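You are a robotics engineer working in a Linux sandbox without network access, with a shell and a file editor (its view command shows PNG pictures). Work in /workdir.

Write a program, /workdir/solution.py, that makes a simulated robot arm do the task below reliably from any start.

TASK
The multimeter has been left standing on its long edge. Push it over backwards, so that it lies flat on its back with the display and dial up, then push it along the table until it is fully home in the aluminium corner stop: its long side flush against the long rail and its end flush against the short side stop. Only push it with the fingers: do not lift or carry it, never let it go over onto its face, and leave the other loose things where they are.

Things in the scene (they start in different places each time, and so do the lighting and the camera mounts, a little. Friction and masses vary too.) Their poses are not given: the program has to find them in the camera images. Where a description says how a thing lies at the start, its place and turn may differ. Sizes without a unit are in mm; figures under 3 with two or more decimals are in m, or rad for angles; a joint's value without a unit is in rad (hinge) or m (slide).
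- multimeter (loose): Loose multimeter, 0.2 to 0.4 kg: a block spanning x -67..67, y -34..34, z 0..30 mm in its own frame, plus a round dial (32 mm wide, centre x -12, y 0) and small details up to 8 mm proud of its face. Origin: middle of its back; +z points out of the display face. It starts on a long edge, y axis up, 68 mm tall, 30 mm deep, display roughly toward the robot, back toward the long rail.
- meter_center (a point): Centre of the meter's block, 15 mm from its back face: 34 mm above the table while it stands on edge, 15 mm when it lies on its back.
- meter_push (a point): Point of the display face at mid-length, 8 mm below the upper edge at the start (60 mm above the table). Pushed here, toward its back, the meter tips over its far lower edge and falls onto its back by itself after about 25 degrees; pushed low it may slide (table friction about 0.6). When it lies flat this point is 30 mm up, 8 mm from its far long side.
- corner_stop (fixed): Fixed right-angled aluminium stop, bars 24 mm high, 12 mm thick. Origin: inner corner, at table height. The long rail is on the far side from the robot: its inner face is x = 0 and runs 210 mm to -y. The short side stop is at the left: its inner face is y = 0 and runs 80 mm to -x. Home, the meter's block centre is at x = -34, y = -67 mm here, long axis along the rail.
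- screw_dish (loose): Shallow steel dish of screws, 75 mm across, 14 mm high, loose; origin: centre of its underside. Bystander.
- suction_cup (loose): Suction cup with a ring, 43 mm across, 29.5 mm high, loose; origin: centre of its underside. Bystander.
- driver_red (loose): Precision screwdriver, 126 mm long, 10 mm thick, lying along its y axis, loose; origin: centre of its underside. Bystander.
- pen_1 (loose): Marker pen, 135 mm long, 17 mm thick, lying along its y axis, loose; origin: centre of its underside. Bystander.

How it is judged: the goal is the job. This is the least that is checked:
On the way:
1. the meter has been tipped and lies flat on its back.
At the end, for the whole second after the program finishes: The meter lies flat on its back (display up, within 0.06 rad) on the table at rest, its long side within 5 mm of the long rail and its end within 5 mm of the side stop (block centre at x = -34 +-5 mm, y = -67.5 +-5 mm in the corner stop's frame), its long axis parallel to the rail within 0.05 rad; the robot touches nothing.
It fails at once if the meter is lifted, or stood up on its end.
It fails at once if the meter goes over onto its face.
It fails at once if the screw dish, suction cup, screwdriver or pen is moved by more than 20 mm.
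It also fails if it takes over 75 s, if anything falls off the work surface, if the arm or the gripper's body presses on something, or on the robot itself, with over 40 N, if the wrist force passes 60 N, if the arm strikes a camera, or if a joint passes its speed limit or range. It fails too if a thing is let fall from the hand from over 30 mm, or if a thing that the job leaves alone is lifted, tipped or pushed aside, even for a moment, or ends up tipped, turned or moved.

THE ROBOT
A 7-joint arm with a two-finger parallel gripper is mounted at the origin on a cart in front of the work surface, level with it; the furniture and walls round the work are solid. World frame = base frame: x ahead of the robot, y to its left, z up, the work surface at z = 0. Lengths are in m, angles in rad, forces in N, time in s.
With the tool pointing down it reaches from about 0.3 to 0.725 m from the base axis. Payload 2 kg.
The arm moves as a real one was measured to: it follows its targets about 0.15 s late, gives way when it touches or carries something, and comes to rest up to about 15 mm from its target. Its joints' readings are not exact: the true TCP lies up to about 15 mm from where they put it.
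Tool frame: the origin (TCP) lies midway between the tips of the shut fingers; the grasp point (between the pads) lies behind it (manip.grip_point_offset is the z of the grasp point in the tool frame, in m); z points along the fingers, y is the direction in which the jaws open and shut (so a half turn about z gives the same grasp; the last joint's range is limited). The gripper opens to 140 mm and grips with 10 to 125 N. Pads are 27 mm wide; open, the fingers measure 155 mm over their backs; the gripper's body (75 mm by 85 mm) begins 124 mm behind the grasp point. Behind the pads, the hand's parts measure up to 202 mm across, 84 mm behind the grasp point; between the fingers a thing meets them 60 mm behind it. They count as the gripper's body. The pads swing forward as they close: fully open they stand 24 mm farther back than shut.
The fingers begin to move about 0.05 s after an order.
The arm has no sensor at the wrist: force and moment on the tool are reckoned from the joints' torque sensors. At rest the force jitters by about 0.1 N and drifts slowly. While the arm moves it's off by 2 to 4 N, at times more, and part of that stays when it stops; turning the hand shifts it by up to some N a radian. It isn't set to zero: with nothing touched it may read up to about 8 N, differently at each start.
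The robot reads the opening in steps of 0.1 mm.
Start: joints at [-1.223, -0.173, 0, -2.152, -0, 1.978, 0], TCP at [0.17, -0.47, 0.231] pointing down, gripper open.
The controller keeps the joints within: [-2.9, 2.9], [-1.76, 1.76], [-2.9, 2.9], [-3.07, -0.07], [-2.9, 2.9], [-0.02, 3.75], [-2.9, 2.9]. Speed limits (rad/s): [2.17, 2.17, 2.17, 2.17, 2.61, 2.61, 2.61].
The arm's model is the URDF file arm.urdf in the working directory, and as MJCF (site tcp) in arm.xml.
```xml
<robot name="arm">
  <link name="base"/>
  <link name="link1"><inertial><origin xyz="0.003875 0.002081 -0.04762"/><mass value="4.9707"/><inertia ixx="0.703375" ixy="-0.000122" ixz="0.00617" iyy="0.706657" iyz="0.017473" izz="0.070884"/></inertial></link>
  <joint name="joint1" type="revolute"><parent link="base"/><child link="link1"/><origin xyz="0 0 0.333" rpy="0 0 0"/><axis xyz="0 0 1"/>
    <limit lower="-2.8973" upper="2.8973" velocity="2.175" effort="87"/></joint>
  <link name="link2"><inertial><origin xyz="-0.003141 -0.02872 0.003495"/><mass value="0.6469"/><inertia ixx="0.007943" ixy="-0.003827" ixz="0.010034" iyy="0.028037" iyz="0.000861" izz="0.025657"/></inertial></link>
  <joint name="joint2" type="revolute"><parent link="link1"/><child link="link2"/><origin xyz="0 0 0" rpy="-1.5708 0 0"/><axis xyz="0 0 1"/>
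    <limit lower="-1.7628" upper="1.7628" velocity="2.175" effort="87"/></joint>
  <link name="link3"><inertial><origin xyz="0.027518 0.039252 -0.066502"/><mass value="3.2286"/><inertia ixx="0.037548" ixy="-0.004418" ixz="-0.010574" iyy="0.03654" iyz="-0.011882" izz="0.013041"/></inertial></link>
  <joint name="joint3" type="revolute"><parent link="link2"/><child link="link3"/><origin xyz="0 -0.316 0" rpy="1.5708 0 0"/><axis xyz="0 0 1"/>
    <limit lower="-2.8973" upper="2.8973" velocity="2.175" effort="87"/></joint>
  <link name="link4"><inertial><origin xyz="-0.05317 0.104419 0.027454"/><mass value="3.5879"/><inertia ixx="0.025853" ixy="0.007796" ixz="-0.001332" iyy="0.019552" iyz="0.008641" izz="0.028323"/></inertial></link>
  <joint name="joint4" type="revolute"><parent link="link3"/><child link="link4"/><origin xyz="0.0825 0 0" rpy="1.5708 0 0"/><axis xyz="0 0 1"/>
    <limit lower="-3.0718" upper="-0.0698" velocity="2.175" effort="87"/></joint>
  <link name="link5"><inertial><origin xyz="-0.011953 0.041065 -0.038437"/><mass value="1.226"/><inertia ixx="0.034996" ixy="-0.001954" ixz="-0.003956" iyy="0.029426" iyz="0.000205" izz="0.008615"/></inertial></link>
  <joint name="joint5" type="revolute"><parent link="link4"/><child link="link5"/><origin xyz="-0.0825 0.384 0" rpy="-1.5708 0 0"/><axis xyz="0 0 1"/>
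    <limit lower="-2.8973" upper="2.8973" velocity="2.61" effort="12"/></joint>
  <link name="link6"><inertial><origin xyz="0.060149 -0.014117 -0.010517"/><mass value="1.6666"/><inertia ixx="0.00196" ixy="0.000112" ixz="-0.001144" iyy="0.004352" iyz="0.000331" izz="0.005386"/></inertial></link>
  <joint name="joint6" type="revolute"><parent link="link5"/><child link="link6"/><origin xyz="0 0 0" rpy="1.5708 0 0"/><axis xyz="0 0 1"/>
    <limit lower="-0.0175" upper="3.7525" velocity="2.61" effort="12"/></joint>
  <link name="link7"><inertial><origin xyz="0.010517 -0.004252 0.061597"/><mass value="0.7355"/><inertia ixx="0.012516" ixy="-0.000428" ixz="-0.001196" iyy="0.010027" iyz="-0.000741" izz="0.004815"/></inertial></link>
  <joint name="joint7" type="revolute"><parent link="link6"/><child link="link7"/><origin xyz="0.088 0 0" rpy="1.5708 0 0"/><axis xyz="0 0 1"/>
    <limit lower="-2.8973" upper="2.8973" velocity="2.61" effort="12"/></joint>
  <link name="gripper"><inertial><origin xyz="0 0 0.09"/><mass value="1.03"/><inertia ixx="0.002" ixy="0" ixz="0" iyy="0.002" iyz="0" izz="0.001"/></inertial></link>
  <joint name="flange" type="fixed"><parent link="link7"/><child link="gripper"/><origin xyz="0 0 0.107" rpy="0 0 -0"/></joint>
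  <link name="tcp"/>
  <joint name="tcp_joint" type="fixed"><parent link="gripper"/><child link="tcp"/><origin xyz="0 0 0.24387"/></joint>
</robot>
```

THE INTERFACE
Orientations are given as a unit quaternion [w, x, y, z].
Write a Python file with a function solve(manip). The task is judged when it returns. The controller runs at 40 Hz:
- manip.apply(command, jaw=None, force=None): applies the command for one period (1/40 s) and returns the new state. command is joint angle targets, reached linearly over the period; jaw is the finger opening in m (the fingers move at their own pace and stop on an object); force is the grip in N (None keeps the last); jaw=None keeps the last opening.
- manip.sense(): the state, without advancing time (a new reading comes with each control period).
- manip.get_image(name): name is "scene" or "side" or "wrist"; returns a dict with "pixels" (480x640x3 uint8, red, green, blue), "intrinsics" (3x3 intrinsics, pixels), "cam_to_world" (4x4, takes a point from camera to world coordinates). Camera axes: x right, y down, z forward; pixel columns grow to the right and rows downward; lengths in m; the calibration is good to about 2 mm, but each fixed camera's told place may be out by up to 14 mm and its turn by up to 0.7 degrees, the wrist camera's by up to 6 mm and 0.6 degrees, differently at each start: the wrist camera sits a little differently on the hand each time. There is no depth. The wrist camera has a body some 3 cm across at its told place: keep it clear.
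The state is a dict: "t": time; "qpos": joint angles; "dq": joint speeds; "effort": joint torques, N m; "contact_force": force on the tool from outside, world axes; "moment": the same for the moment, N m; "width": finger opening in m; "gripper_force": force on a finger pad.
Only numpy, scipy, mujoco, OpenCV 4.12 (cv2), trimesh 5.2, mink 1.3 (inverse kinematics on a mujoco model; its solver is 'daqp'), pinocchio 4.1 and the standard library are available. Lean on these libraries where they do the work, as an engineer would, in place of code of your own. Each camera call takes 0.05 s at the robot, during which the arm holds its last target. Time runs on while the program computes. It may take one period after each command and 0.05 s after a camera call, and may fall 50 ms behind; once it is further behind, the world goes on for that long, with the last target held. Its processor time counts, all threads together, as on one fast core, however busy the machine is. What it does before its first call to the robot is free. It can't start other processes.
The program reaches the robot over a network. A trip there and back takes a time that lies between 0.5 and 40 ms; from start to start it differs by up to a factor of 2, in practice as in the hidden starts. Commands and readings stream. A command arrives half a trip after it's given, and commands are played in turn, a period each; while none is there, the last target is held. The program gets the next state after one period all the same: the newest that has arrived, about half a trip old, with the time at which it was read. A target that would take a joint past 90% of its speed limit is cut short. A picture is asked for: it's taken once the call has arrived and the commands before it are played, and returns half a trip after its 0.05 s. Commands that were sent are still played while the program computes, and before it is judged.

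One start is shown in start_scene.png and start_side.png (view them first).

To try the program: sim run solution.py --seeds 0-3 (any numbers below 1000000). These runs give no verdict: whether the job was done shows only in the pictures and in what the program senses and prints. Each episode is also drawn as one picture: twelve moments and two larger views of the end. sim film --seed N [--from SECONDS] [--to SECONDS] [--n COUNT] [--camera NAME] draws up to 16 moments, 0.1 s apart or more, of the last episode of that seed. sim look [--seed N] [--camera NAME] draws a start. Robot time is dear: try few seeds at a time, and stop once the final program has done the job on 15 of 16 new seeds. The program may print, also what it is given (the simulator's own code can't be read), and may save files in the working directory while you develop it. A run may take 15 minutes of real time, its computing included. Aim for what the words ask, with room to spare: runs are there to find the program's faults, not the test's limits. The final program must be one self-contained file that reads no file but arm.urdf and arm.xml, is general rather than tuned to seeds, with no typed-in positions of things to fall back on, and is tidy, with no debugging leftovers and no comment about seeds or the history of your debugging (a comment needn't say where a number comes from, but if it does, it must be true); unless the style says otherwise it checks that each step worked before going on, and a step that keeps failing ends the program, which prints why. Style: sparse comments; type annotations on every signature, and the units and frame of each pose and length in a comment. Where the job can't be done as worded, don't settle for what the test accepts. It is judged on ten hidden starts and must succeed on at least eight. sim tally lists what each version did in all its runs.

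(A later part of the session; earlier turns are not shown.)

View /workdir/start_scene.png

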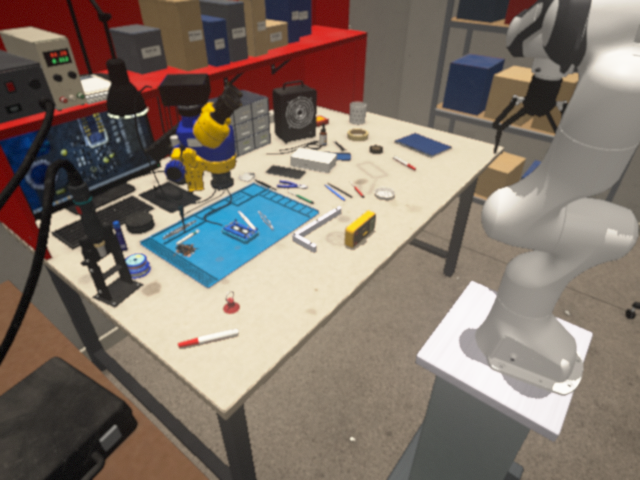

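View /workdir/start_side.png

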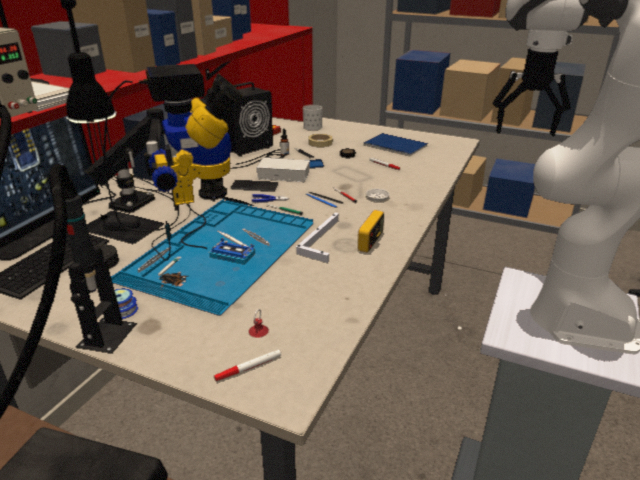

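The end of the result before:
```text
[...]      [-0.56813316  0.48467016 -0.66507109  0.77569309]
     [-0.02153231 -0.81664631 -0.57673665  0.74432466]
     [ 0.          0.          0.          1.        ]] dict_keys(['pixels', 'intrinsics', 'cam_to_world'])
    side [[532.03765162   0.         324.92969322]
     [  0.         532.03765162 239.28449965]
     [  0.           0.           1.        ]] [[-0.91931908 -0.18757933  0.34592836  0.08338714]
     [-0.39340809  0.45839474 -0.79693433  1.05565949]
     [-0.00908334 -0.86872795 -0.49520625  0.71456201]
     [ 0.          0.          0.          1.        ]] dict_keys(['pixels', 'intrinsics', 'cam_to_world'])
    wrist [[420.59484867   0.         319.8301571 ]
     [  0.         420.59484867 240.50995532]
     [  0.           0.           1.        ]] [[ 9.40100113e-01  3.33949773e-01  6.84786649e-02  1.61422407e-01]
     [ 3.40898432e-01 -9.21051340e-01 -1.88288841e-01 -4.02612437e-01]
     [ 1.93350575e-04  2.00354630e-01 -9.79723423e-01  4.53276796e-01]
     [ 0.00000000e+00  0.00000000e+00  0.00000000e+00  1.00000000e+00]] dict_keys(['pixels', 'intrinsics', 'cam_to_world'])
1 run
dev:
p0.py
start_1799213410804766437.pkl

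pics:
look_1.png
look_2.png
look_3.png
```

```bash
cd /workdir; cat > dev/a.py <<'E'
import pickle,glob,numpy as np,cv2,mujoco
np.set_printoptions(precision=4,suppress=True)
d=pickle.load(open(glob.glob('dev/start_*')[0],'rb'))
m=mujoco.MjModel.from_xml_path('arm.xml');D=mujoco.MjData(m);D.qpos[:]=d['s']['qpos'];mujoco.mj_kinematics(m,D)
T=np.eye(4);T[:3,:3]=D.site_xmat[0].reshape(3,3);T[:3,3]=D.site_xpos[0];print(T);print(np.linalg.inv(T)@d['wrist']['cam_to_world'])
out=[]
for n in ('scene','side'):
    K=d[n]['intrinsics'];C=np.linalg.inv(d[n]['cam_to_world'])
    xs=np.arange(1.1,0.2,-.0015);ys=np.arange(.7,-.7,-.0015)
    X,Y=np.meshgrid(xs,ys,indexing='ij');P=np.stack([X,Y,0*X,0*X+1],-1)@C.T;uv=P[...,:3]@K.T;uv=(uv[...,:2]/uv[...,2:]).astype('f4')
    im=cv2.remap(d[n]['pixels'],uv[...,0],uv[...,1],1)[...,::-1].copy()
    for x in np.arange(.3,1.1,.1):
        for y in np.arange(-.6,.7,.1): cv2.circle(im,(int((.7-y)/.0015),int((1.1-x)/.0015)),2,(0,0,255) if abs(y)<.01 or abs(x-.5)<.01 else (0,255,0),-1)
    out.append(im)
cv2.imwrite('dev/o.png',np.vstack(out))
E
python dev/a.py
```

View /workdir/dev/o.png

```text
[[ 0.3408 -0.9401 -0.0008  0.1704]
 [-0.9401 -0.3408  0.0022 -0.4699]
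 [-0.0023 -0.     -1.      0.2299]
 [ 0.      0.      0.      1.    ]]
[[-0.0001  0.9793  0.2027 -0.0668]
 [-1.     -0.0001 -0.0002 -0.0145]
 [-0.0002 -0.2027  0.9793 -0.2232]
 [ 0.      0.      0.      1.    ]]
```

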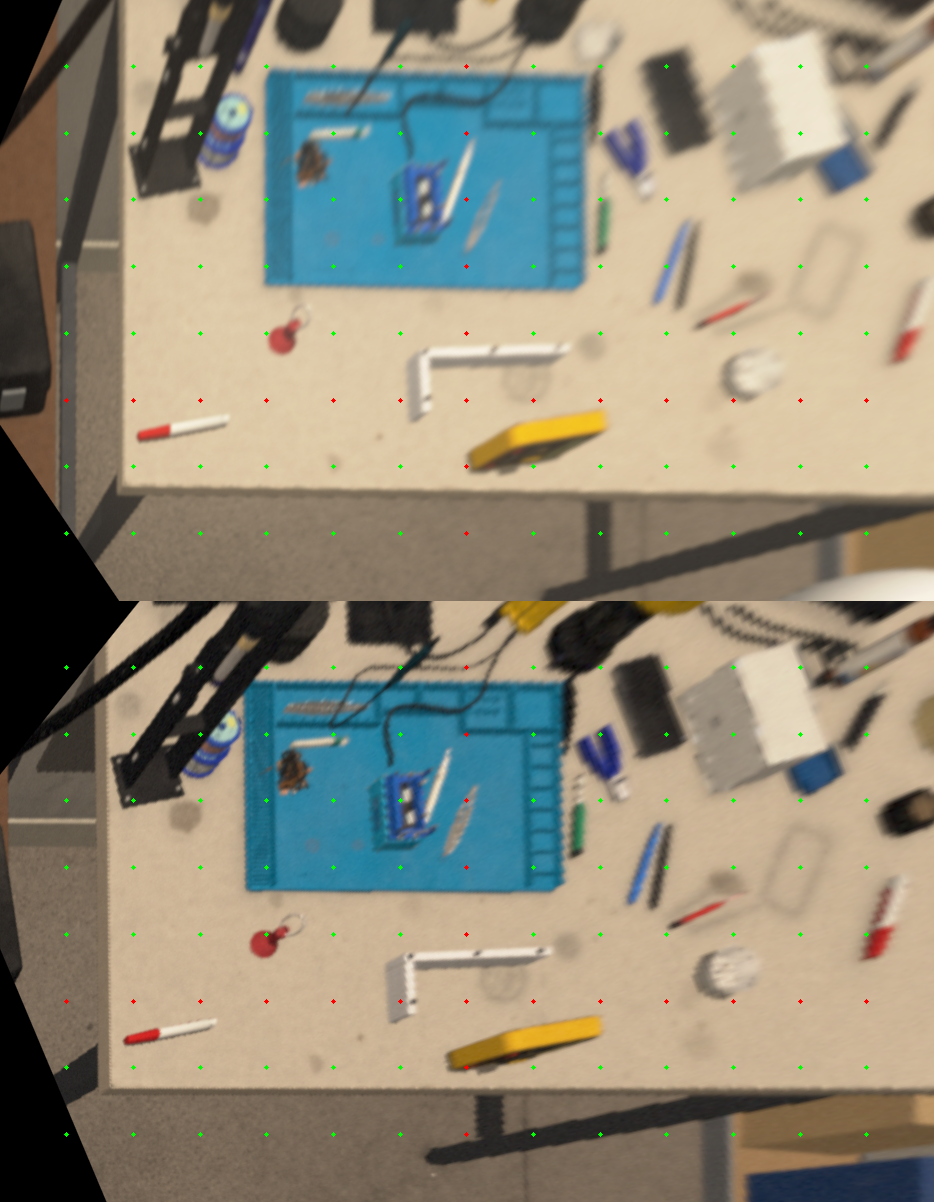

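```bash
cd /workdir; for s in $(seq 3 22); do sim look --seed $s --camera side; done | tail -1; python - <<'E'
import cv2,numpy as np
ims=[cv2.imread(f'pics/look_{i}.png')[140:400,170:470] for i in range(4,24)]
cv2.imwrite('dev/o.png',np.vstack([np.hstack(ims[i:i+5]) for i in range(0,20,5)]))
E
```

View /workdir/dev/o.png

```text
picture: /workdir/pics/look_23.png
```

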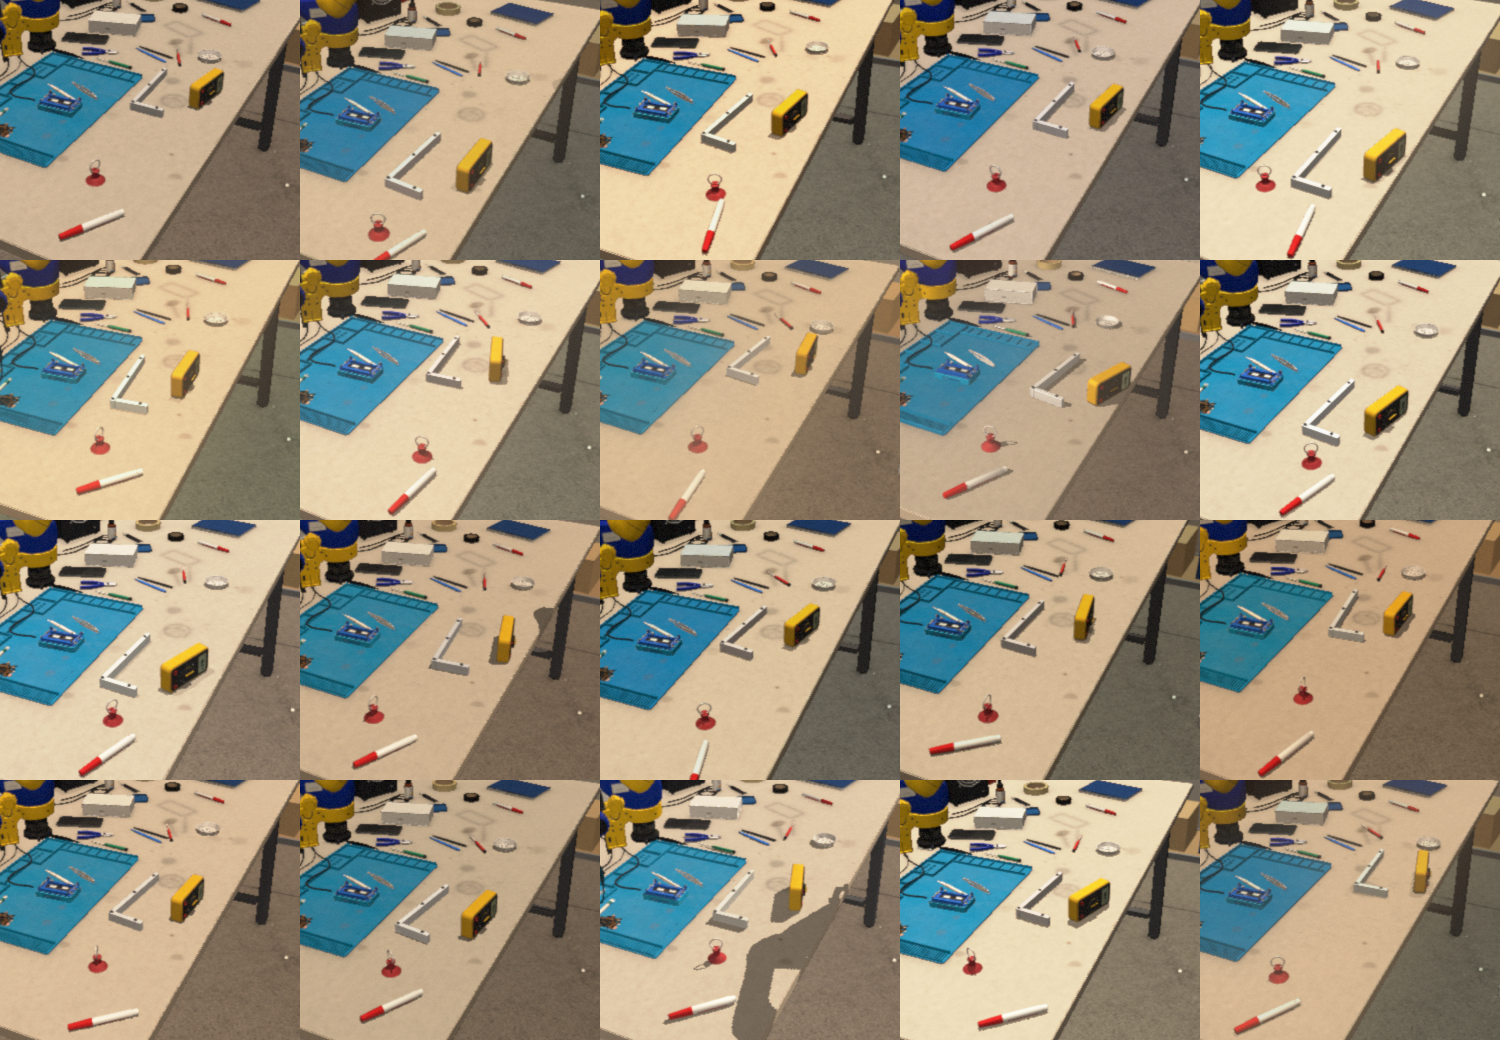

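```bash
cd /workdir; cat > dev/base.py <<'E'
import numpy as np, pickle, time, cv2, mujoco
from scipy.spatial.transform import Rotation as Rot
DT=1/40
class Arm:
    def __init__(s,manip):
        s.model=mujoco.MjModel.from_xml_path('arm.xml'); s.data=mujoco.MjData(s.model)
        s.m=manip; s.state=manip.sense(); s.q=s.state['qpos'].copy(); s.log=[]; s.tag=''
    def fk(s,q):
        s.data.qpos[:]=q; mujoco.mj_kinematics(s.model,s.data)
        return s.data.site_xpos[0].copy(), s.data.site_xmat[0].reshape(3,3).copy()
    def ik(s,p,R,q,n=4):
        q=q.copy();J=np.zeros((6,7))
        for _ in range(n):
            p0,R0=s.fk(q); mujoco.mj_comPos(s.model,s.data); mujoco.mj_jacSite(s.model,s.data,J[:3],J[3:],0)
            e=np.r_[p-p0,Rot.from_matrix(R@R0.T).as_rotvec()]
            A=np.vstack([J,[0,0,.05,0,0,0,0]]); 
            q+=np.linalg.solve(A.T@A+1e-6*np.eye(7),A.T@np.r_[e,-.05*q[2]])
        return q
    def step(s,q,jaw=None):
        s.q=q; s.state=s.m.apply(q,jaw=jaw); st=s.state
        s.log.append((s.tag,st['t'],s.fk(q)[0],s.fk(st['qpos'])[0],st['contact_force'],st['moment'],q,st['qpos'],st['effort']))
    def movej(s,q,T,jaw=None):
        q0=s.q.copy();n=int(T/DT)
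        for i in range(1,n+1):
            u=i/n; s.step(q0+(q-q0)*(u**3*(10-15*u+6*u*u)),jaw)
    def hold(s,T,jaw=None):
        for _ in range(int(T/DT)): s.step(s.q,jaw)
def down(yaw): return Rot.from_euler('z',yaw).as_matrix()@np.diag([1.,-1,-1])
def coarse(im):
    hsv=cv2.cvtColor(im['pixels'],cv2.COLOR_RGB2HSV)
    mask=cv2.inRange(hsv,(16,165,70),(34,255,255))
    n,l,st,c=cv2.connectedComponentsWithStats(cv2.morphologyEx(mask,cv2.MORPH_CLOSE,np.ones((3,3))))
    best=None
    for i in range(1,n):
        T=im['cam_to_world'];r=T[:3,:3]@np.linalg.solve(im['intrinsics'],[*c[i],1]);p=T[:3,3]+r*(.05-T[2,3])/r[2]
        if r[2]<0 and .3<np.hypot(*p[:2])<.72 and (best is None or st[i,4]>best[0]): best=(st[i,4],p)
    return best[1]
E
cat dev/base.py > dev/p1.py; cat >> dev/p1.py <<'E'
def solve(manip):
    a=Arm(manip); d={n:manip.get_image(n) for n in ('scene','side')}
    c=[coarse(d[n]) for n in d]; print(c); c=np.mean(c,0)
    def go(p,R,T,jaw=None): a.movej(a.ik(np.array(p),R,a.q,30),T,jaw); a.hold(.6)
    a.tag='go'
    go([c[0]+.14,c[1]+.04,.17],down(0),3); d['w0']=manip.get_image('wrist'); d['s0']=a.state
    go([c[0]+.06,c[1]+.04,.14],down(0),1); d['w1']=manip.get_image('wrist'); d['s1']=a.state
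    go([c[0]+.02,c[1]-.13,.14],down(0),1.5,0.); d['w2']=manip.get_image('wrist'); d['s2']=a.state
    p=np.array([c[0]+.02,c[1]-.13,.04]); go(p,down(0),1.2)
    a.tag='touch'; f0=a.state['contact_force']
    while p[2]>-.04 and a.state['contact_force'][2]-f0[2]<10:
        p[2]-=.02*DT; a.step(a.ik(p,down(0),a.q))
    a.hold(.4); d['w3']=manip.get_image('wrist'); d['s3']=a.state
    a.tag='up';p[2]=.1; go(p,down(0),1)
    d['log']=a.log
    pickle.dump(d,open(f'/workdir/dev/look_{c[0]:.3f}_{c[1]:.3f}.pkl','wb'))
E
sim run dev/p1.py --seeds 10,20,0 ; ls dev pics
```

```text
seed 10: ran (13.41 s)
  peaks (forces smoothed over 0.04 s; joint_speed as a share of its limit): {'wrist_N': 25.46, 'joint_speed': 0.32}
  printed:
    [array([ 0.45660404, -0.12148809,  0.05      ]), array([ 0.45550137, -0.08815922,  0.05      ])]
seed 20: ran (16.64 s)
  peaks (forces smoothed over 0.04 s; joint_speed as a share of its limit): {'wrist_N': 12.38, 'joint_speed': 0.99}
  printed:
    [array([ 0.47821748, -0.04204035,  0.05      ]), array([ 0.49211052, -0.02460852,  0.05      ])]
seed 0: stopped at 1.50 s: joint 6 passed its speed limit (1.5 s)
  peaks (forces smoothed over 0.04 s; joint_speed as a share of its limit): {'wrist_N': 15.64, 'joint_speed': 1.25}
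  printed:
    [array([ 0.41354392, -0.04110448,  0.05      ]), array([0.41335409, 0.00074417, 0.05      ])]
seed 0 drawn, picture: /workdir/pics/film_4_0.png
seed 10 drawn, picture: /workdir/pics/film_4_10.png
seed 20 drawn, picture: /workdir/pics/film_4_20.png
3 run
dev:
a.py
base.py
look_0.456_-0.105.pkl
look_0.485_-0.033.pkl
o.png
p0.py
p1.py
start_1799213410804766437.pkl

pics:
film_4_0.png
film_4_10.png
film_4_20.png
look_1.png
look_10.png
look_11.png
look_12.png
look_13.png
look_14.png
look_15.png
look_16.png
look_17.png
look_18.png
look_19.png
look_2.png
look_20.png
look_21.png
look_22.png
look_23.png
look_3.png
look_4.png
look_5.png
look_6.png
look_7.png
look_8.png
look_9.png
```

```bash
cd /workdir; cat > dev/a.py <<'E'
import pickle,glob,numpy as np,cv2
np.set_printoptions(precision=4,suppress=True,linewidth=200)
rows=[]
for f in sorted(glob.glob('dev/look_*')):
    d=pickle.load(open(f,'rb'))
    for i in range(4): print(d[f's{i}']['qpos'],d[f's{i}']['contact_force'])
    rows.append(np.hstack([d[f'w{i}']['pixels'][...,::-1] for i in range(3)]))
    for l in d['log'][::8]: print(l[0],round(l[1],2),l[2],(l[3]-l[2])*1e3,l[4])
cv2.imwrite('dev/o.png',np.vstack(rows))
E
python dev/a.py
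```

View /workdir/dev/o.png

View /workdir/pics/film_4_10.png

```text
[-0.1261  0.1583  0.0183 -1.9129 -0.      2.0603 -0.091 ] [2.0387 3.6194 4.0097]
[-0.1261 -0.0126  0.0045 -2.2128  0.      2.1781 -0.1058] [0.7879 2.7963 1.6085]
[-0.4489 -0.0075 -0.0097 -2.2072  0.      2.1885 -0.4413] [1.7536 2.8269 2.1414]
[-0.454   0.1964 -0.0092 -2.2786 -0.0023  2.4663 -0.4438] [0.4417 1.0766 2.8177]
go 0.14 [ 0.1704 -0.4699  0.2299] [-0.0141  0.0018  0.0061] [1.539  4.06   2.3521]
go 0.34 [ 0.1725 -0.4696  0.2298] [-2.1412 -0.3033 -0.1582] [1.5629 4.3643 3.1229]
go 0.54 [ 0.1831 -0.4677  0.229 ] [-11.8192  -1.6766  -0.1446] [0.9496 4.0642 1.9968]
go 0.74 [ 0.2065 -0.4626  0.2272] [-22.8946  -1.7276   0.1825] [1.0408 3.1078 2.209 ]
go 0.94 [ 0.2438 -0.4521  0.2241] [-34.1252  -2.327    0.4181] [-0.9648  2.9991  0.4851]
go 1.14 [ 0.2934 -0.4329  0.2197] [-43.1343  -8.8235   1.795 ] [0.8791 1.6822 3.7546]
go 1.34 [ 0.3514 -0.4024  0.214 ] [-48.3851 -17.4794   2.5796] [0.1939 2.2085 2.4926]
go 1.54 [ 0.4117 -0.3595  0.2072] [-49.2043 -26.4657   3.304 ] [0.3987 3.7548 0.7554]
go 1.74 [ 0.4679 -0.3059  0.1996] [-45.5989 -33.7319   3.7914] [0.3115 2.8188 3.5475]
go 1.94 [ 0.5148 -0.2463  0.1919] [-38.7567 -37.3772   3.7876] [2.6859 3.7126 3.8438]
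go 2.14 [ 0.5498 -0.1875  0.1846] [-30.375  -36.0489   3.3206] [0.1764 2.696  3.4338]
go 2.34 [ 0.573  -0.1364  0.1785] [-22.4601 -29.9096   2.4182] [2.29   2.3379 1.5463]
go 2.54 [ 0.5866 -0.0983  0.174 ] [-16.2163 -20.4538   1.2015] [2.1895 2.1407 1.9457]
go 2.74 [ 0.5933 -0.0753  0.1712] [-11.8474 -10.0516  -0.1298] [0.763  3.1478 1.4258]
go 2.94 [ 0.5958 -0.066   0.1701] [-9.0658 -1.429  -1.236 ] [0.8285 3.4186 1.889 ]
go 3.14 [ 0.5961 -0.0648  0.17  ] [-7.6663  2.2895 -1.7244] [1.2197 2.2011 2.9214]
go 3.34 [ 0.5961 -0.0648  0.17  ] [-7.502   1.4947 -1.6223] [1.1056 2.9322 3.8505]
go 3.54 [ 0.5961 -0.0648  0.17  ] [-7.4883  1.4068 -1.6184] [1.812  3.6076 3.918 ]
go 3.8 [ 0.596  -0.0648  0.17  ] [-7.4151  1.4297 -1.6023] [1.9314 3.4461 4.1575]
go 4.0 [ 0.5883 -0.065   0.1673] [0.2755 1.5758 1.0517] [2.0941 3.6275 3.8424]
go 4.2 [ 0.5648 -0.0653  0.1589] [19.1662  1.2543  5.242 ] [3.4223 2.2783 4.12  ]
go 4.4 [ 0.5358 -0.0652  0.1479] [25.9205  0.3292  2.0751] [2.8407 2.4161 1.7586]
go 4.6 [ 0.5183 -0.0649  0.1409] [13.6376  0.7599 -0.1556] [ 3.1159  2.751  -0.5097]
go 4.8 [ 0.5161 -0.0648  0.14  ] [-1.4302  1.9199 -2.6519] [-0.729   2.1987  3.3026]
go 5.0 [ 0.5161 -0.0648  0.14  ] [-2.5413  2.0475 -2.1892] [1.3111 3.1105 1.3941]
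go 5.2 [ 0.5161 -0.0648  0.14  ] [-2.1906  2.0083 -2.1423] [0.6345 2.862  1.8424]
go 5.46 [ 0.516 -0.065  0.14 ] [-2.1309  2.1548 -2.0964] [0.8387 2.8163 1.5796]
go 5.66 [ 0.5155 -0.0728  0.14  ] [-1.6352  9.3749 -2.1321] [-0.1289  3.3898  2.9246]
go 5.86 [ 0.513 -0.097  0.14 ] [-0.2454 23.1407 -2.0735] [2.7439 4.4617 0.433 ]
go 6.06 [ 0.5068 -0.1351  0.14  ] [ 1.5685 31.4535 -1.9416] [0.591  3.7679 1.6904]
go 6.26 [ 0.4965 -0.1771  0.14  ] [ 2.769  32.1306 -1.6731] [0.483  3.8504 1.6304]
go 6.46 [ 0.4852 -0.2115  0.14  ] [ 1.2307 25.2556 -1.4162] [ 1.573  -0.4072  4.0895]
go 6.66 [ 0.4779 -0.2305  0.14  ] [-3.1061 13.8656 -1.1335] [1.3202 1.1639 1.8498]
go 6.86 [ 0.4761 -0.2348  0.14  ] [-6.7249  4.2258 -1.2099] [0.9365 2.3171 1.0842]
go 7.06 [ 0.4761 -0.2348  0.14  ] [-6.9432  3.1314 -1.413 ] [1.6105 2.9885 1.4998]
go 7.26 [ 0.4761 -0.2348  0.14  ] [-6.8888  3.1967 -1.3979] [1.8174 2.6217 1.6231]
go 7.46 [ 0.4761 -0.2348  0.14  ] [-6.8732  3.1793 -1.3803] [1.7536 2.8269 2.1414]
go 7.72 [ 0.4764 -0.235   0.1362] [-7.2651  3.3735  2.3921] [1.7329 2.4944 2.27  ]
go 7.92 [ 0.4778 -0.2357  0.1176] [-7.9048  3.6804 16.8722] [0.3432 3.6257 4.102 ]
go 8.12 [ 0.4786 -0.2361  0.0875] [-6.4318  2.8281 26.0775] [1.0584 2.9761 2.7407]
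go 8.32 [ 0.4776 -0.2356  0.0586] [-5.5185  2.2058 20.6076] [3.1151 4.4493 3.8593]
go 8.52 [ 0.4763 -0.235   0.0425] [-3.4526  0.0611 27.8407] [-4.0412  4.2847 28.6666]
go 8.72 [ 0.4761 -0.2348  0.04  ] [-4.9074  0.6598  6.7564] [1.7732 1.0705 1.9568]
go 8.92 [ 0.4761 -0.2348  0.04  ] [-3.6685 -1.2254 -0.8466] [-0.5439  0.1246  4.0775]
go 9.12 [ 0.4761 -0.2348  0.04  ] [-3.6616 -1.2506 -0.8301] [ 0.1891 -0.9075  4.3905]
touch 9.32 [ 0.4761 -0.2348  0.039 ] [-3.6584 -1.2536  0.1596] [ 0.1871 -1.097   3.5489]
touch 9.52 [ 0.4761 -0.2348  0.035 ] [-3.6613 -1.2244  4.1448] [ 0.1512 -0.8626  3.4257]
touch 9.72 [ 0.4761 -0.2348  0.031 ] [-3.7603 -1.1847  7.7937] [-0.2978  0.0287  7.2838]
touch 9.92 [ 0.4761 -0.2348  0.027 ] [-3.5231 -1.3191 10.7195] [-2.032   1.4496 11.9056]
touch 10.12 [ 0.4761 -0.2348  0.024 ] [-3.4637 -1.3421 13.1978] [-0.0179 -0.0822  7.3743]
touch 10.32 [ 0.4761 -0.2348  0.024 ] [-2.4234 -2.5775  4.156 ] [1.8105 0.4599 3.9856]
up 10.57 [ 0.4761 -0.2348  0.0241] [-2.4692 -2.5511  0.2987] [0.6972 1.444  2.5388]
up 10.78 [ 0.4766 -0.2351  0.0318] [-3.012  -2.3055 -7.3863] [0.9294 1.2451 3.2776]
up 10.97 [ 0.4775 -0.2355  0.0547] [ -1.0137  -2.2523 -26.8015] [1.1927 3.3222 2.332 ]
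up 11.18 [ 0.4771 -0.2354  0.082 ] [  7.8116  -4.8401 -29.9346] [0.9357 2.5614 0.2699]
up 11.38 [ 0.4762 -0.2349  0.098 ] [  7.9273  -4.8822 -15.109 ] [0.889  4.5656 2.5504]
up 11.57 [ 0.4761 -0.2348  0.1   ] [ 4.9976 -3.412  -3.29  ] [2.6275 3.0421 2.3579]
up 11.78 [ 0.4761 -0.2348  0.1   ] [ 4.1093 -2.9662 -3.0774] [1.8344 2.9621 1.8312]
up 11.97 [ 0.4761 -0.2348  0.1   ] [ 4.0894 -2.9545 -3.0592] [1.1972 2.8657 1.5926]
[ 2.0893 -1.7549  0.0121 -3.0663 -2.8724  1.636  -2.8721] [ 0.069  -2.5831 -0.8577]
[ 2.8941 -1.7514 -0.0002 -3.0663 -2.8865  1.9358 -2.8719] [-0.6496 -4.8388 -1.419 ]
[ 2.8941 -1.7514 -0.0002 -3.0663 -2.8903  2.8001 -2.8719] [ 1.2884 -6.8597 -3.4515]
[ 2.8941 -1.7514 -0.0002 -3.0663 -2.8928  3.743  -2.8719] [ 3.8287 -5.4544 -3.3199]
go 0.15 [ 0.1704 -0.4697  0.2299] [ 0.0074 -0.2331  0.0523] [ 2.7196 -1.5119 -0.5566]
go 0.35 [ 0.1423 -0.3294  0.1859] [  28.9112 -136.0828   40.772 ] [ 0.2421 -4.6138  3.4062]
go 0.55 [-0.0258 -0.2849 -0.217 ] [193.2216 -70.2567 401.9961] [ 4.7241 -2.6107  1.7901]
go 0.75 [-0.3905  0.3512 -0.1296] [ 486.5148 -583.2717  263.3411] [ 4.5768 -1.3975  3.0853]
go 0.95 [ 0.0972 -0.0805  0.5754] [ -29.566  -152.689  -444.9238] [-2.676  -2.0674 -4.4566]
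go 1.15 [ 0.3367 -0.2537  0.6894] [-185.6229  -31.4793 -448.1546] [ 3.642  -4.5814  2.8601]
go 1.35 [0.0114 0.2253 0.2158] [ 188.4848 -517.1631  140.2055] [ 4.9152 -4.5802  3.4572]
go 1.55 [ 0.1791 -0.377   0.5576] [  43.9038   97.0563 -122.2805] [ 0.3507 -2.0649  3.4365]
go 1.75 [-0.4017  0.0454 -0.2784] [ 664.6622 -302.7724  751.3185] [ 1.8151 -2.3153  2.9894]
go 1.95 [0.0952 0.0849 1.268 ] [ 203.3103 -307.3161 -745.3919] [ 4.8564 -0.3849  0.5626]
go 2.15 [ 0.3452  0.0609 -0.237 ] [ -21.2685 -237.3509  812.8966] [ 4.0522 -0.0164  0.7588]
go 2.35 [ 0.1472  0.7761 -0.3019] [ 189.306  -897.0883  931.722 ] [ 3.0646 -0.0727 -0.347 ]
go 2.55 [ 0.1676 -0.8961  0.8386] [ 164.2273  834.6734 -155.4228] [ 2.7767 -0.9438 -0.9567]
go 2.75 [-0.16   -0.3949  0.8371] [ 468.7252  391.4045 -103.0873] [ 3.4834 -0.5403  0.5791]
go 2.95 [ 0.0544 -0.6875  1.0206] [ 213.362   733.3947 -240.1724] [ 2.1178  0.6087 -0.2155]
go 3.15 [ 0.1076 -0.6789  1.0225] [ 104.6168  759.6048 -201.6368] [ 3.5029 -0.3255 -0.6828]
go 3.35 [ 0.1076 -0.6789  1.0225] [  39.9695  775.0791 -168.7808] [0.8362 0.1122 0.7177]
go 3.55 [ 0.1076 -0.6789  1.0225] [ -26.7661  768.7431 -144.7557] [ 0.2034 -0.0481 -1.5909]
go 3.82 [ 0.1618 -0.6244  1.0726] [-119.1293  705.8993 -186.9128] [-1.5921 -3.858  -0.2636]
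go 4.02 [-0.3228  0.1653  0.4856] [357.6428 -82.4348 400.3111] [-0.5823 -2.5364 -2.0741]
go 4.22 [-0.0653  0.5096  0.8026] [  85.5788 -424.174    83.5406] [ 1.4269 -4.0481 -1.3617]
go 4.42 [0.261  0.5933 1.1195] [-265.1141 -506.9732 -233.1259] [ 0.8332 -6.3796 -1.7404]
go 4.62 [ 0.0587 -0.4044  0.0355] [-81.6796 500.1111 849.3381] [ 1.6187 -6.839  -0.9228]
go 4.82 [-0.5284  0.0034  0.3896] [476.8205  96.9643 492.9456] [ 1.3924 -5.0574 -1.2208]
go 5.02 [-0.5284  0.0034  0.3896] [446.5037 101.2454 488.0173] [ 0.6395 -5.186  -1.2954]
go 5.22 [-0.5284  0.0034  0.3896] [416.6149 104.8348 480.5526] [-0.0779 -6.0058 -0.3878]
go 5.48 [-0.5302 -0.0023  0.3859] [381.3445 114.0325 471.1919] [-0.2745 -5.268  -1.5482]
go 5.68 [-0.5185 -0.213   0.2103] [349.2393 326.0926 637.6909] [ 1.5261 -4.8399 -2.8573]
go 5.88 [ 0.1424 -0.2359 -0.0878] [-338.4312  350.3083  921.5388] [ 0.4099 -4.9632 -4.0312]
go 6.08 [-0.0127  0.1896  0.398 ] [-209.1098  -74.7086  419.219 ] [ 1.2324 -4.9837 -1.1335]
go 6.28 [-0.0317  0.024   0.752 ] [-214.2731   90.5556   46.8148] [ 0.782  -5.1378 -1.9316]
go 6.48 [ 0.2428 -0.292   0.4882] [-511.247   405.4729  290.4345] [ 2.8767 -5.8031 -3.2656]
go 6.68 [ 0.4795 -0.2347  0.2252] [-768.5726  346.3173  531.8101] [ 0.6849 -4.0149 -3.8574]
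go 6.88 [ 0.5051 -0.1635  0.1401] [-812.9474  272.5119  593.7909] [ 1.6903 -5.3664 -3.8024]
go 7.08 [ 0.5052 -0.1633  0.14  ] [-829.6681  269.2234  569.6123] [ 2.4056 -5.0054 -3.3201]
go 7.28 [ 0.5052 -0.1633  0.14  ] [-844.2607  265.4504  544.2556] [ 1.6211 -5.3614 -2.8405]
go 7.48 [ 0.5052 -0.1633  0.14  ] [-856.7243  261.0654  517.9785] [ 1.2884 -6.8597 -3.4515]
go 7.75 [ 0.5056 -0.1635  0.1362] [-867.7583  256.0687  493.7149] [ 3.402  -4.7045 -2.8461]
go 7.95 [ 0.5071 -0.1639  0.1176] [-876.9235  251.3167  485.866 ] [ 2.8596 -5.1277 -3.0513]
go 8.15 [ 0.5079 -0.1642  0.0874] [-883.5082  245.6766  488.1402] [ 4.6267 -4.9329 -5.2087]
go 8.35 [ 0.5068 -0.1639  0.0585] [-885.8901  238.9181  488.8748] [ 3.5993 -6.1509 -1.787 ]
go 8.55 [ 0.5054 -0.1634  0.0425] [-885.6476  231.6742  476.6919] [ 5.8915 -6.2481 -2.5537]
go 8.75 [ 0.5052 -0.1633  0.04  ] [-884.2555  224.4061  451.2448] [ 3.9547 -5.3364 -2.6989]
go 8.95 [ 0.5052 -0.1633  0.04  ] [-880.8876  216.9215  423.6352] [ 4.1003 -6.2899 -3.1592]
go 9.15 [ 0.5052 -0.1633  0.04  ] [-875.32    209.1311  396.5688] [ 3.852  -5.7736 -3.0449]
touch 9.35 [ 0.5052 -0.1633  0.039 ] [-867.6031  201.1323  371.2393] [ 4.778  -6.4866 -2.0338]
touch 9.55 [ 0.5052 -0.1633  0.035 ] [-857.8174  192.9559  349.7749] [ 6.2408 -5.9407 -3.2429]
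touch 9.75 [ 0.5052 -0.1633  0.031 ] [-846.0315  184.6725  329.2919] [ 6.1566 -6.3974 -3.4637]
touch 9.95 [ 0.5052 -0.1633  0.027 ] [-835.5522  178.1737  315.0218] [ 6.4232 -6.6629 -2.51  ]
touch 10.15 [ 0.5052 -0.1633  0.023 ] [-834.8299  177.7535  317.8686] [ 4.6874 -5.7388 -2.9718]
touch 10.35 [ 0.5052 -0.1633  0.019 ] [-834.8273  177.747   321.8914] [ 4.8598 -5.8006 -3.0971]
touch 10.55 [ 0.5052 -0.1633  0.015 ] [-834.8239  177.7407  325.8795] [ 4.8336 -5.817  -3.0878]
touch 10.75 [ 0.5052 -0.1633  0.011 ] [-834.8303  177.7485  329.8992] [ 4.7985 -5.6393 -3.1627]
touch 10.95 [ 0.5052 -0.1633  0.007 ] [-834.8252  177.7402  333.8741] [ 4.7203 -5.7429 -3.0031]
touch 11.15 [ 0.5052 -0.1633  0.003 ] [-834.8251  177.7465  337.8577] [ 4.6089 -5.9277 -3.0493]
touch 11.35 [ 0.5052 -0.1633 -0.001 ] [-834.8285  177.7466  341.9   ] [ 4.571  -5.8437 -2.9501]
touch 11.55 [ 0.5052 -0.1633 -0.005 ] [-834.8272  177.7458  345.8898] [ 4.4806 -5.8454 -3.0018]
touch 11.75 [ 0.5052 -0.1633 -0.009 ] [-834.8264  177.7513  349.888 ] [ 4.6109 -5.6014 -2.9436]
touch 11.95 [ 0.5052 -0.1633 -0.013 ] [-834.8328  177.744   353.8842] [ 4.3808 -5.6691 -3.0223]
touch 12.15 [ 0.5052 -0.1633 -0.017 ] [-834.8241  177.7504  357.8712] [ 4.4567 -5.8881 -3.2067]
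touch 12.35 [ 0.5052 -0.1633 -0.021 ] [-834.8309  177.7501  361.8848] [ 4.3267 -5.9115 -3.0044]
touch 12.55 [ 0.5052 -0.1633 -0.025 ] [-834.825   177.7457  365.8727] [ 4.1025 -6.09   -3.1597]
touch 12.75 [ 0.5052 -0.1633 -0.029 ] [-834.82    177.7465  369.857 ] [ 4.0069 -5.9189 -3.2436]
touch 12.95 [ 0.5052 -0.1633 -0.033 ] [-834.8311  177.7303  373.895 ] [ 4.0891 -5.8369 -3.2631]
touch 13.15 [ 0.5052 -0.1633 -0.037 ] [-834.8274  177.7295  377.8896] [ 3.9418 -5.8614 -3.4086]
touch 13.35 [ 0.5052 -0.1633 -0.04  ] [-834.833   177.7397  380.8993] [ 3.7912 -5.7406 -3.3901]
touch 13.55 [ 0.5052 -0.1633 -0.04  ] [-834.83    177.7327  380.9057] [ 3.8577 -5.5474 -3.3068]
up 13.81 [ 0.5052 -0.1633 -0.0398] [-834.8491  177.7562  380.7218] [ 3.8611 -5.6446 -3.3859]
up 14.01 [ 0.5071 -0.164  -0.0258] [-836.765   178.362   366.6956] [ 3.5673 -5.655  -3.4122]
up 14.21 [ 0.5102 -0.165   0.0163] [-839.9041  179.3821  324.5299] [ 3.6471 -5.5837 -3.5248]
up 14.41 [ 0.509  -0.1646  0.0668] [-838.6421  178.9674  274.1253] [ 3.6728 -5.3855 -3.3752]
up 14.61 [ 0.5057 -0.1635  0.0962] [-835.3789  177.922   244.6479] [ 3.717  -5.3369 -3.3619]
up 14.81 [ 0.5052 -0.1633  0.1   ] [-834.8294  177.7427  240.8835] [ 3.6596 -5.3563 -3.353 ]
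up 15.01 [ 0.5052 -0.1633  0.1   ] [-834.8247  177.7603  240.8848] [ 3.6691 -5.3404 -3.426 ]
up 15.21 [ 0.5052 -0.1633  0.1   ] [-834.8268  177.7206  240.8816] [ 3.8435 -5.4402 -3.2518]
```

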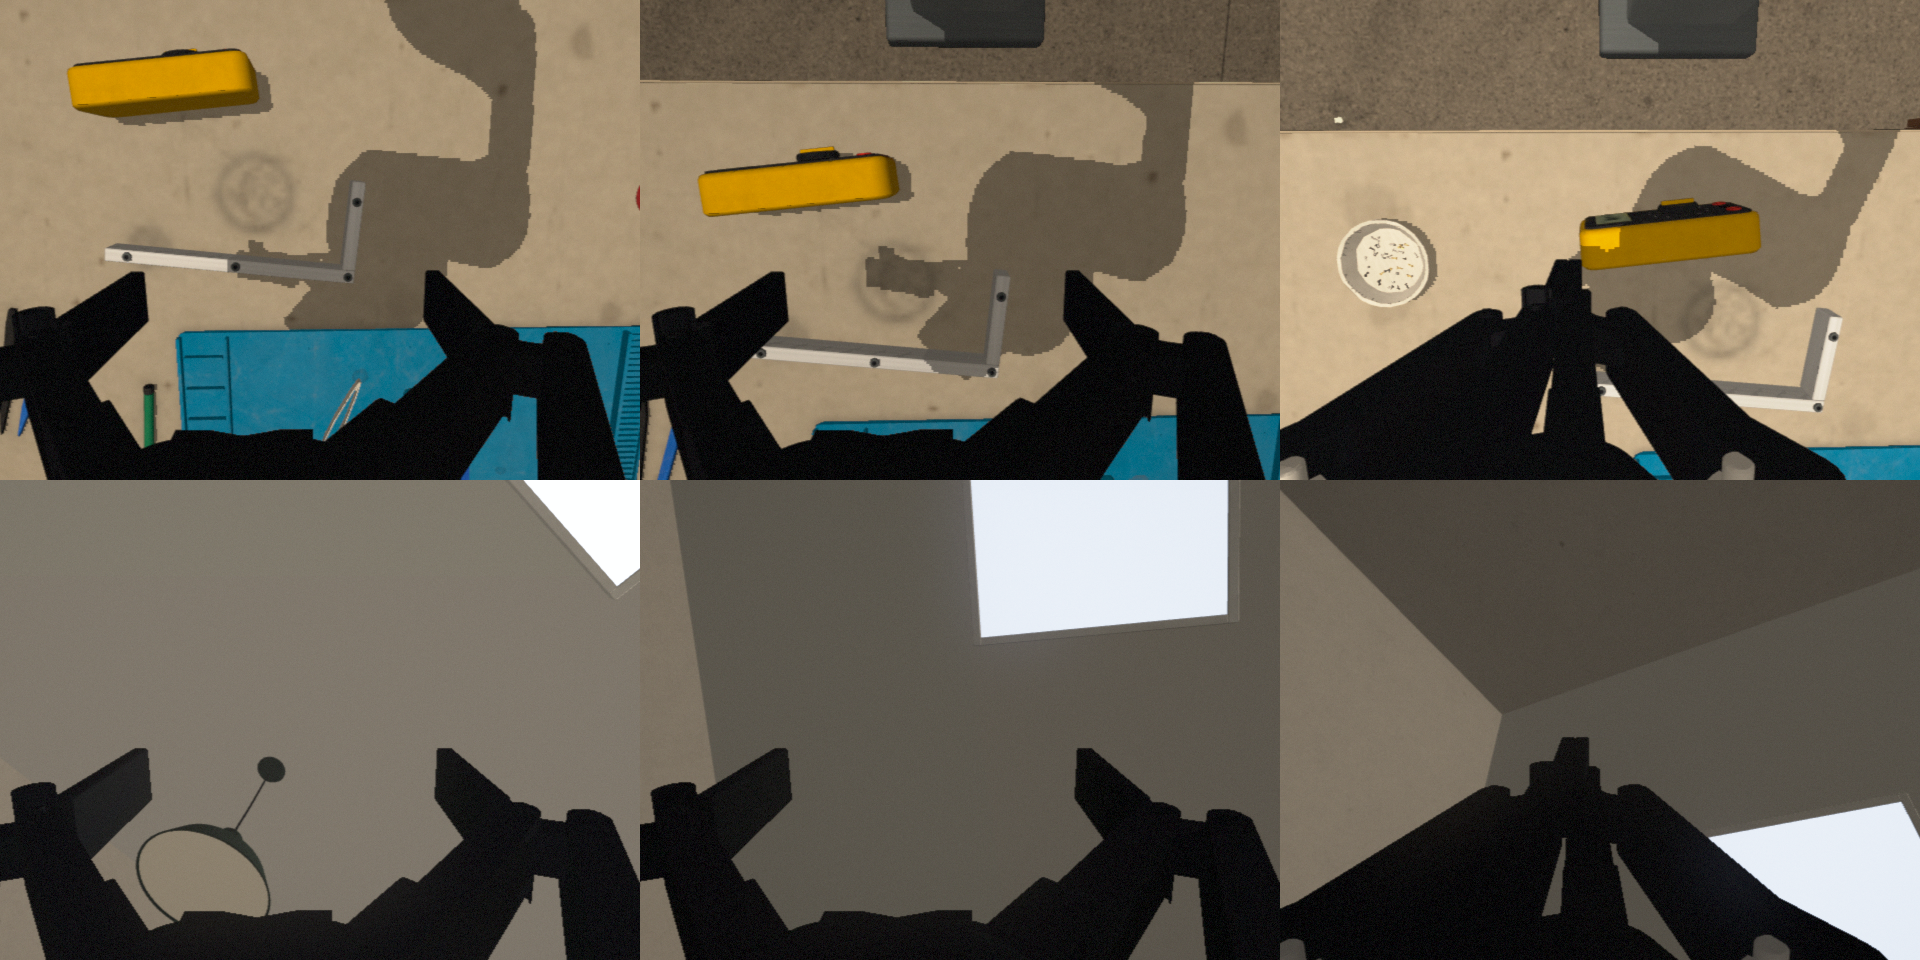

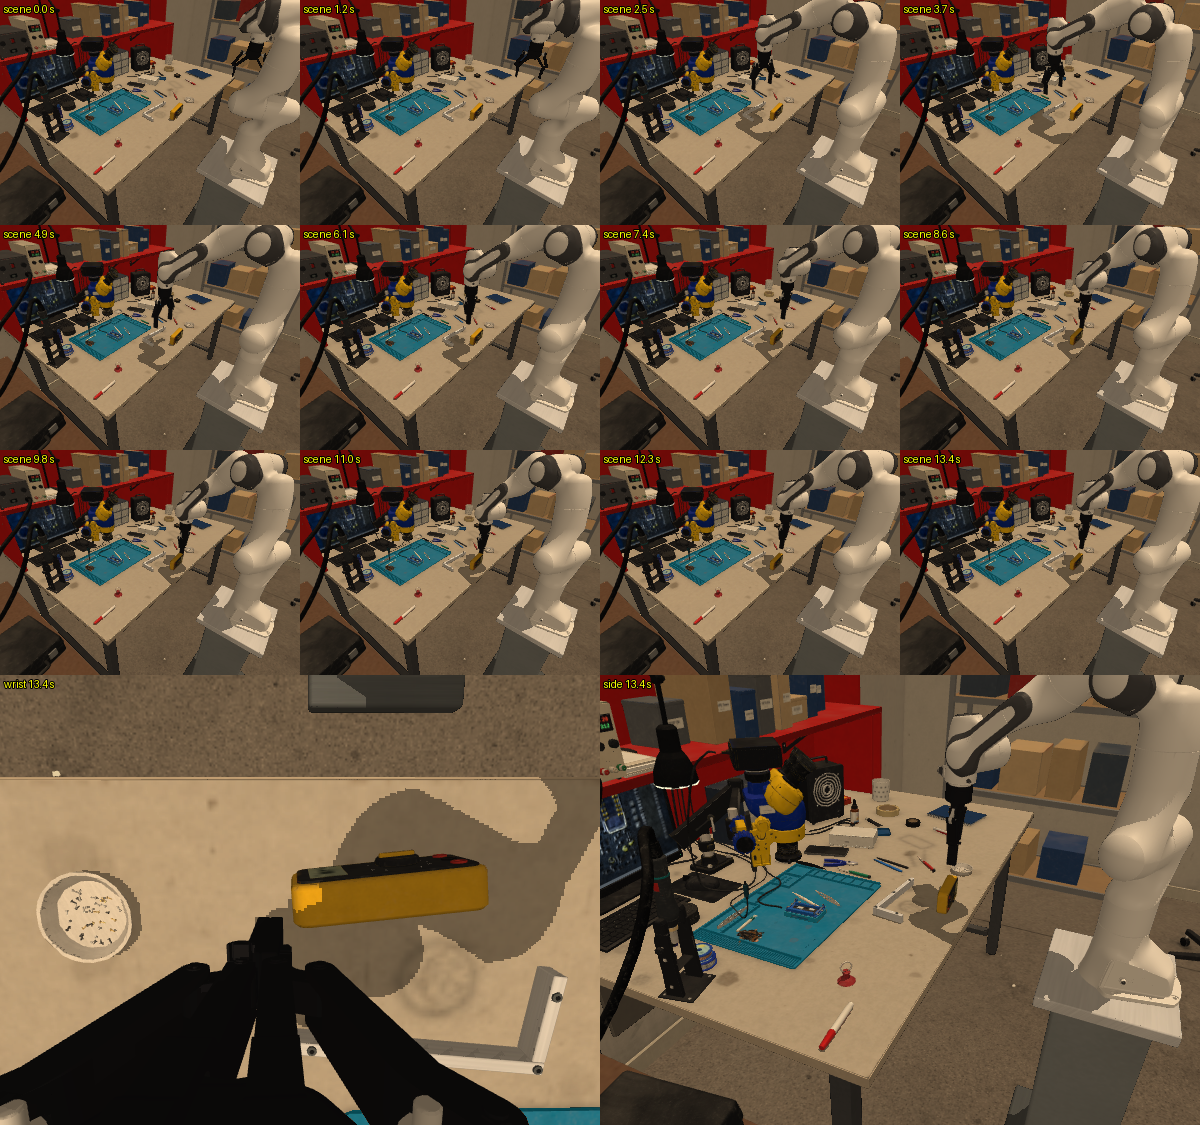

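```bash
cd /workdir; cat > dev/a.py <<'E'
import pickle,glob,numpy as np,cv2
d=pickle.load(open('dev/look_0.456_-0.105.pkl','rb'))
def top(im,x0,x1,y0,y1,z,res):
    K=im['intrinsics'];C=np.linalg.inv(im['cam_to_world'])
    X,Y=np.meshgrid(np.arange(x1,x0,-res),np.arange(y1,y0,-res),indexing='ij');P=np.stack([X,Y,0*X+z,0*X+1],-1)@C.T;uv=P[...,:3]@K.T;uv=(uv[...,:2]/uv[...,2:]).astype('f4')
    return cv2.remap(im['pixels'],uv[...,0],uv[...,1],cv2.INTER_CUBIC)[...,::-1]
z=lambda a,f:cv2.resize(a[...,::-1],None,fx=f,fy=f,interpolation=cv2.INTER_CUBIC)
a=z(d['w0']['pixels'][170:300,90:390],5)
b=np.hstack([z(d['w0']['pixels'][255:330,100:175],5),z(d['w0']['pixels'][255:330,400:475],5),z(d['w2']['pixels'][245:320,215:365],5)])
c=z(d['w2']['pixels'][180:290,240:540],5)
cv2.imwrite('dev/o.png',np.vstack([a,b,c]))
E
python dev/a.py
```

View /workdir/dev/o.png

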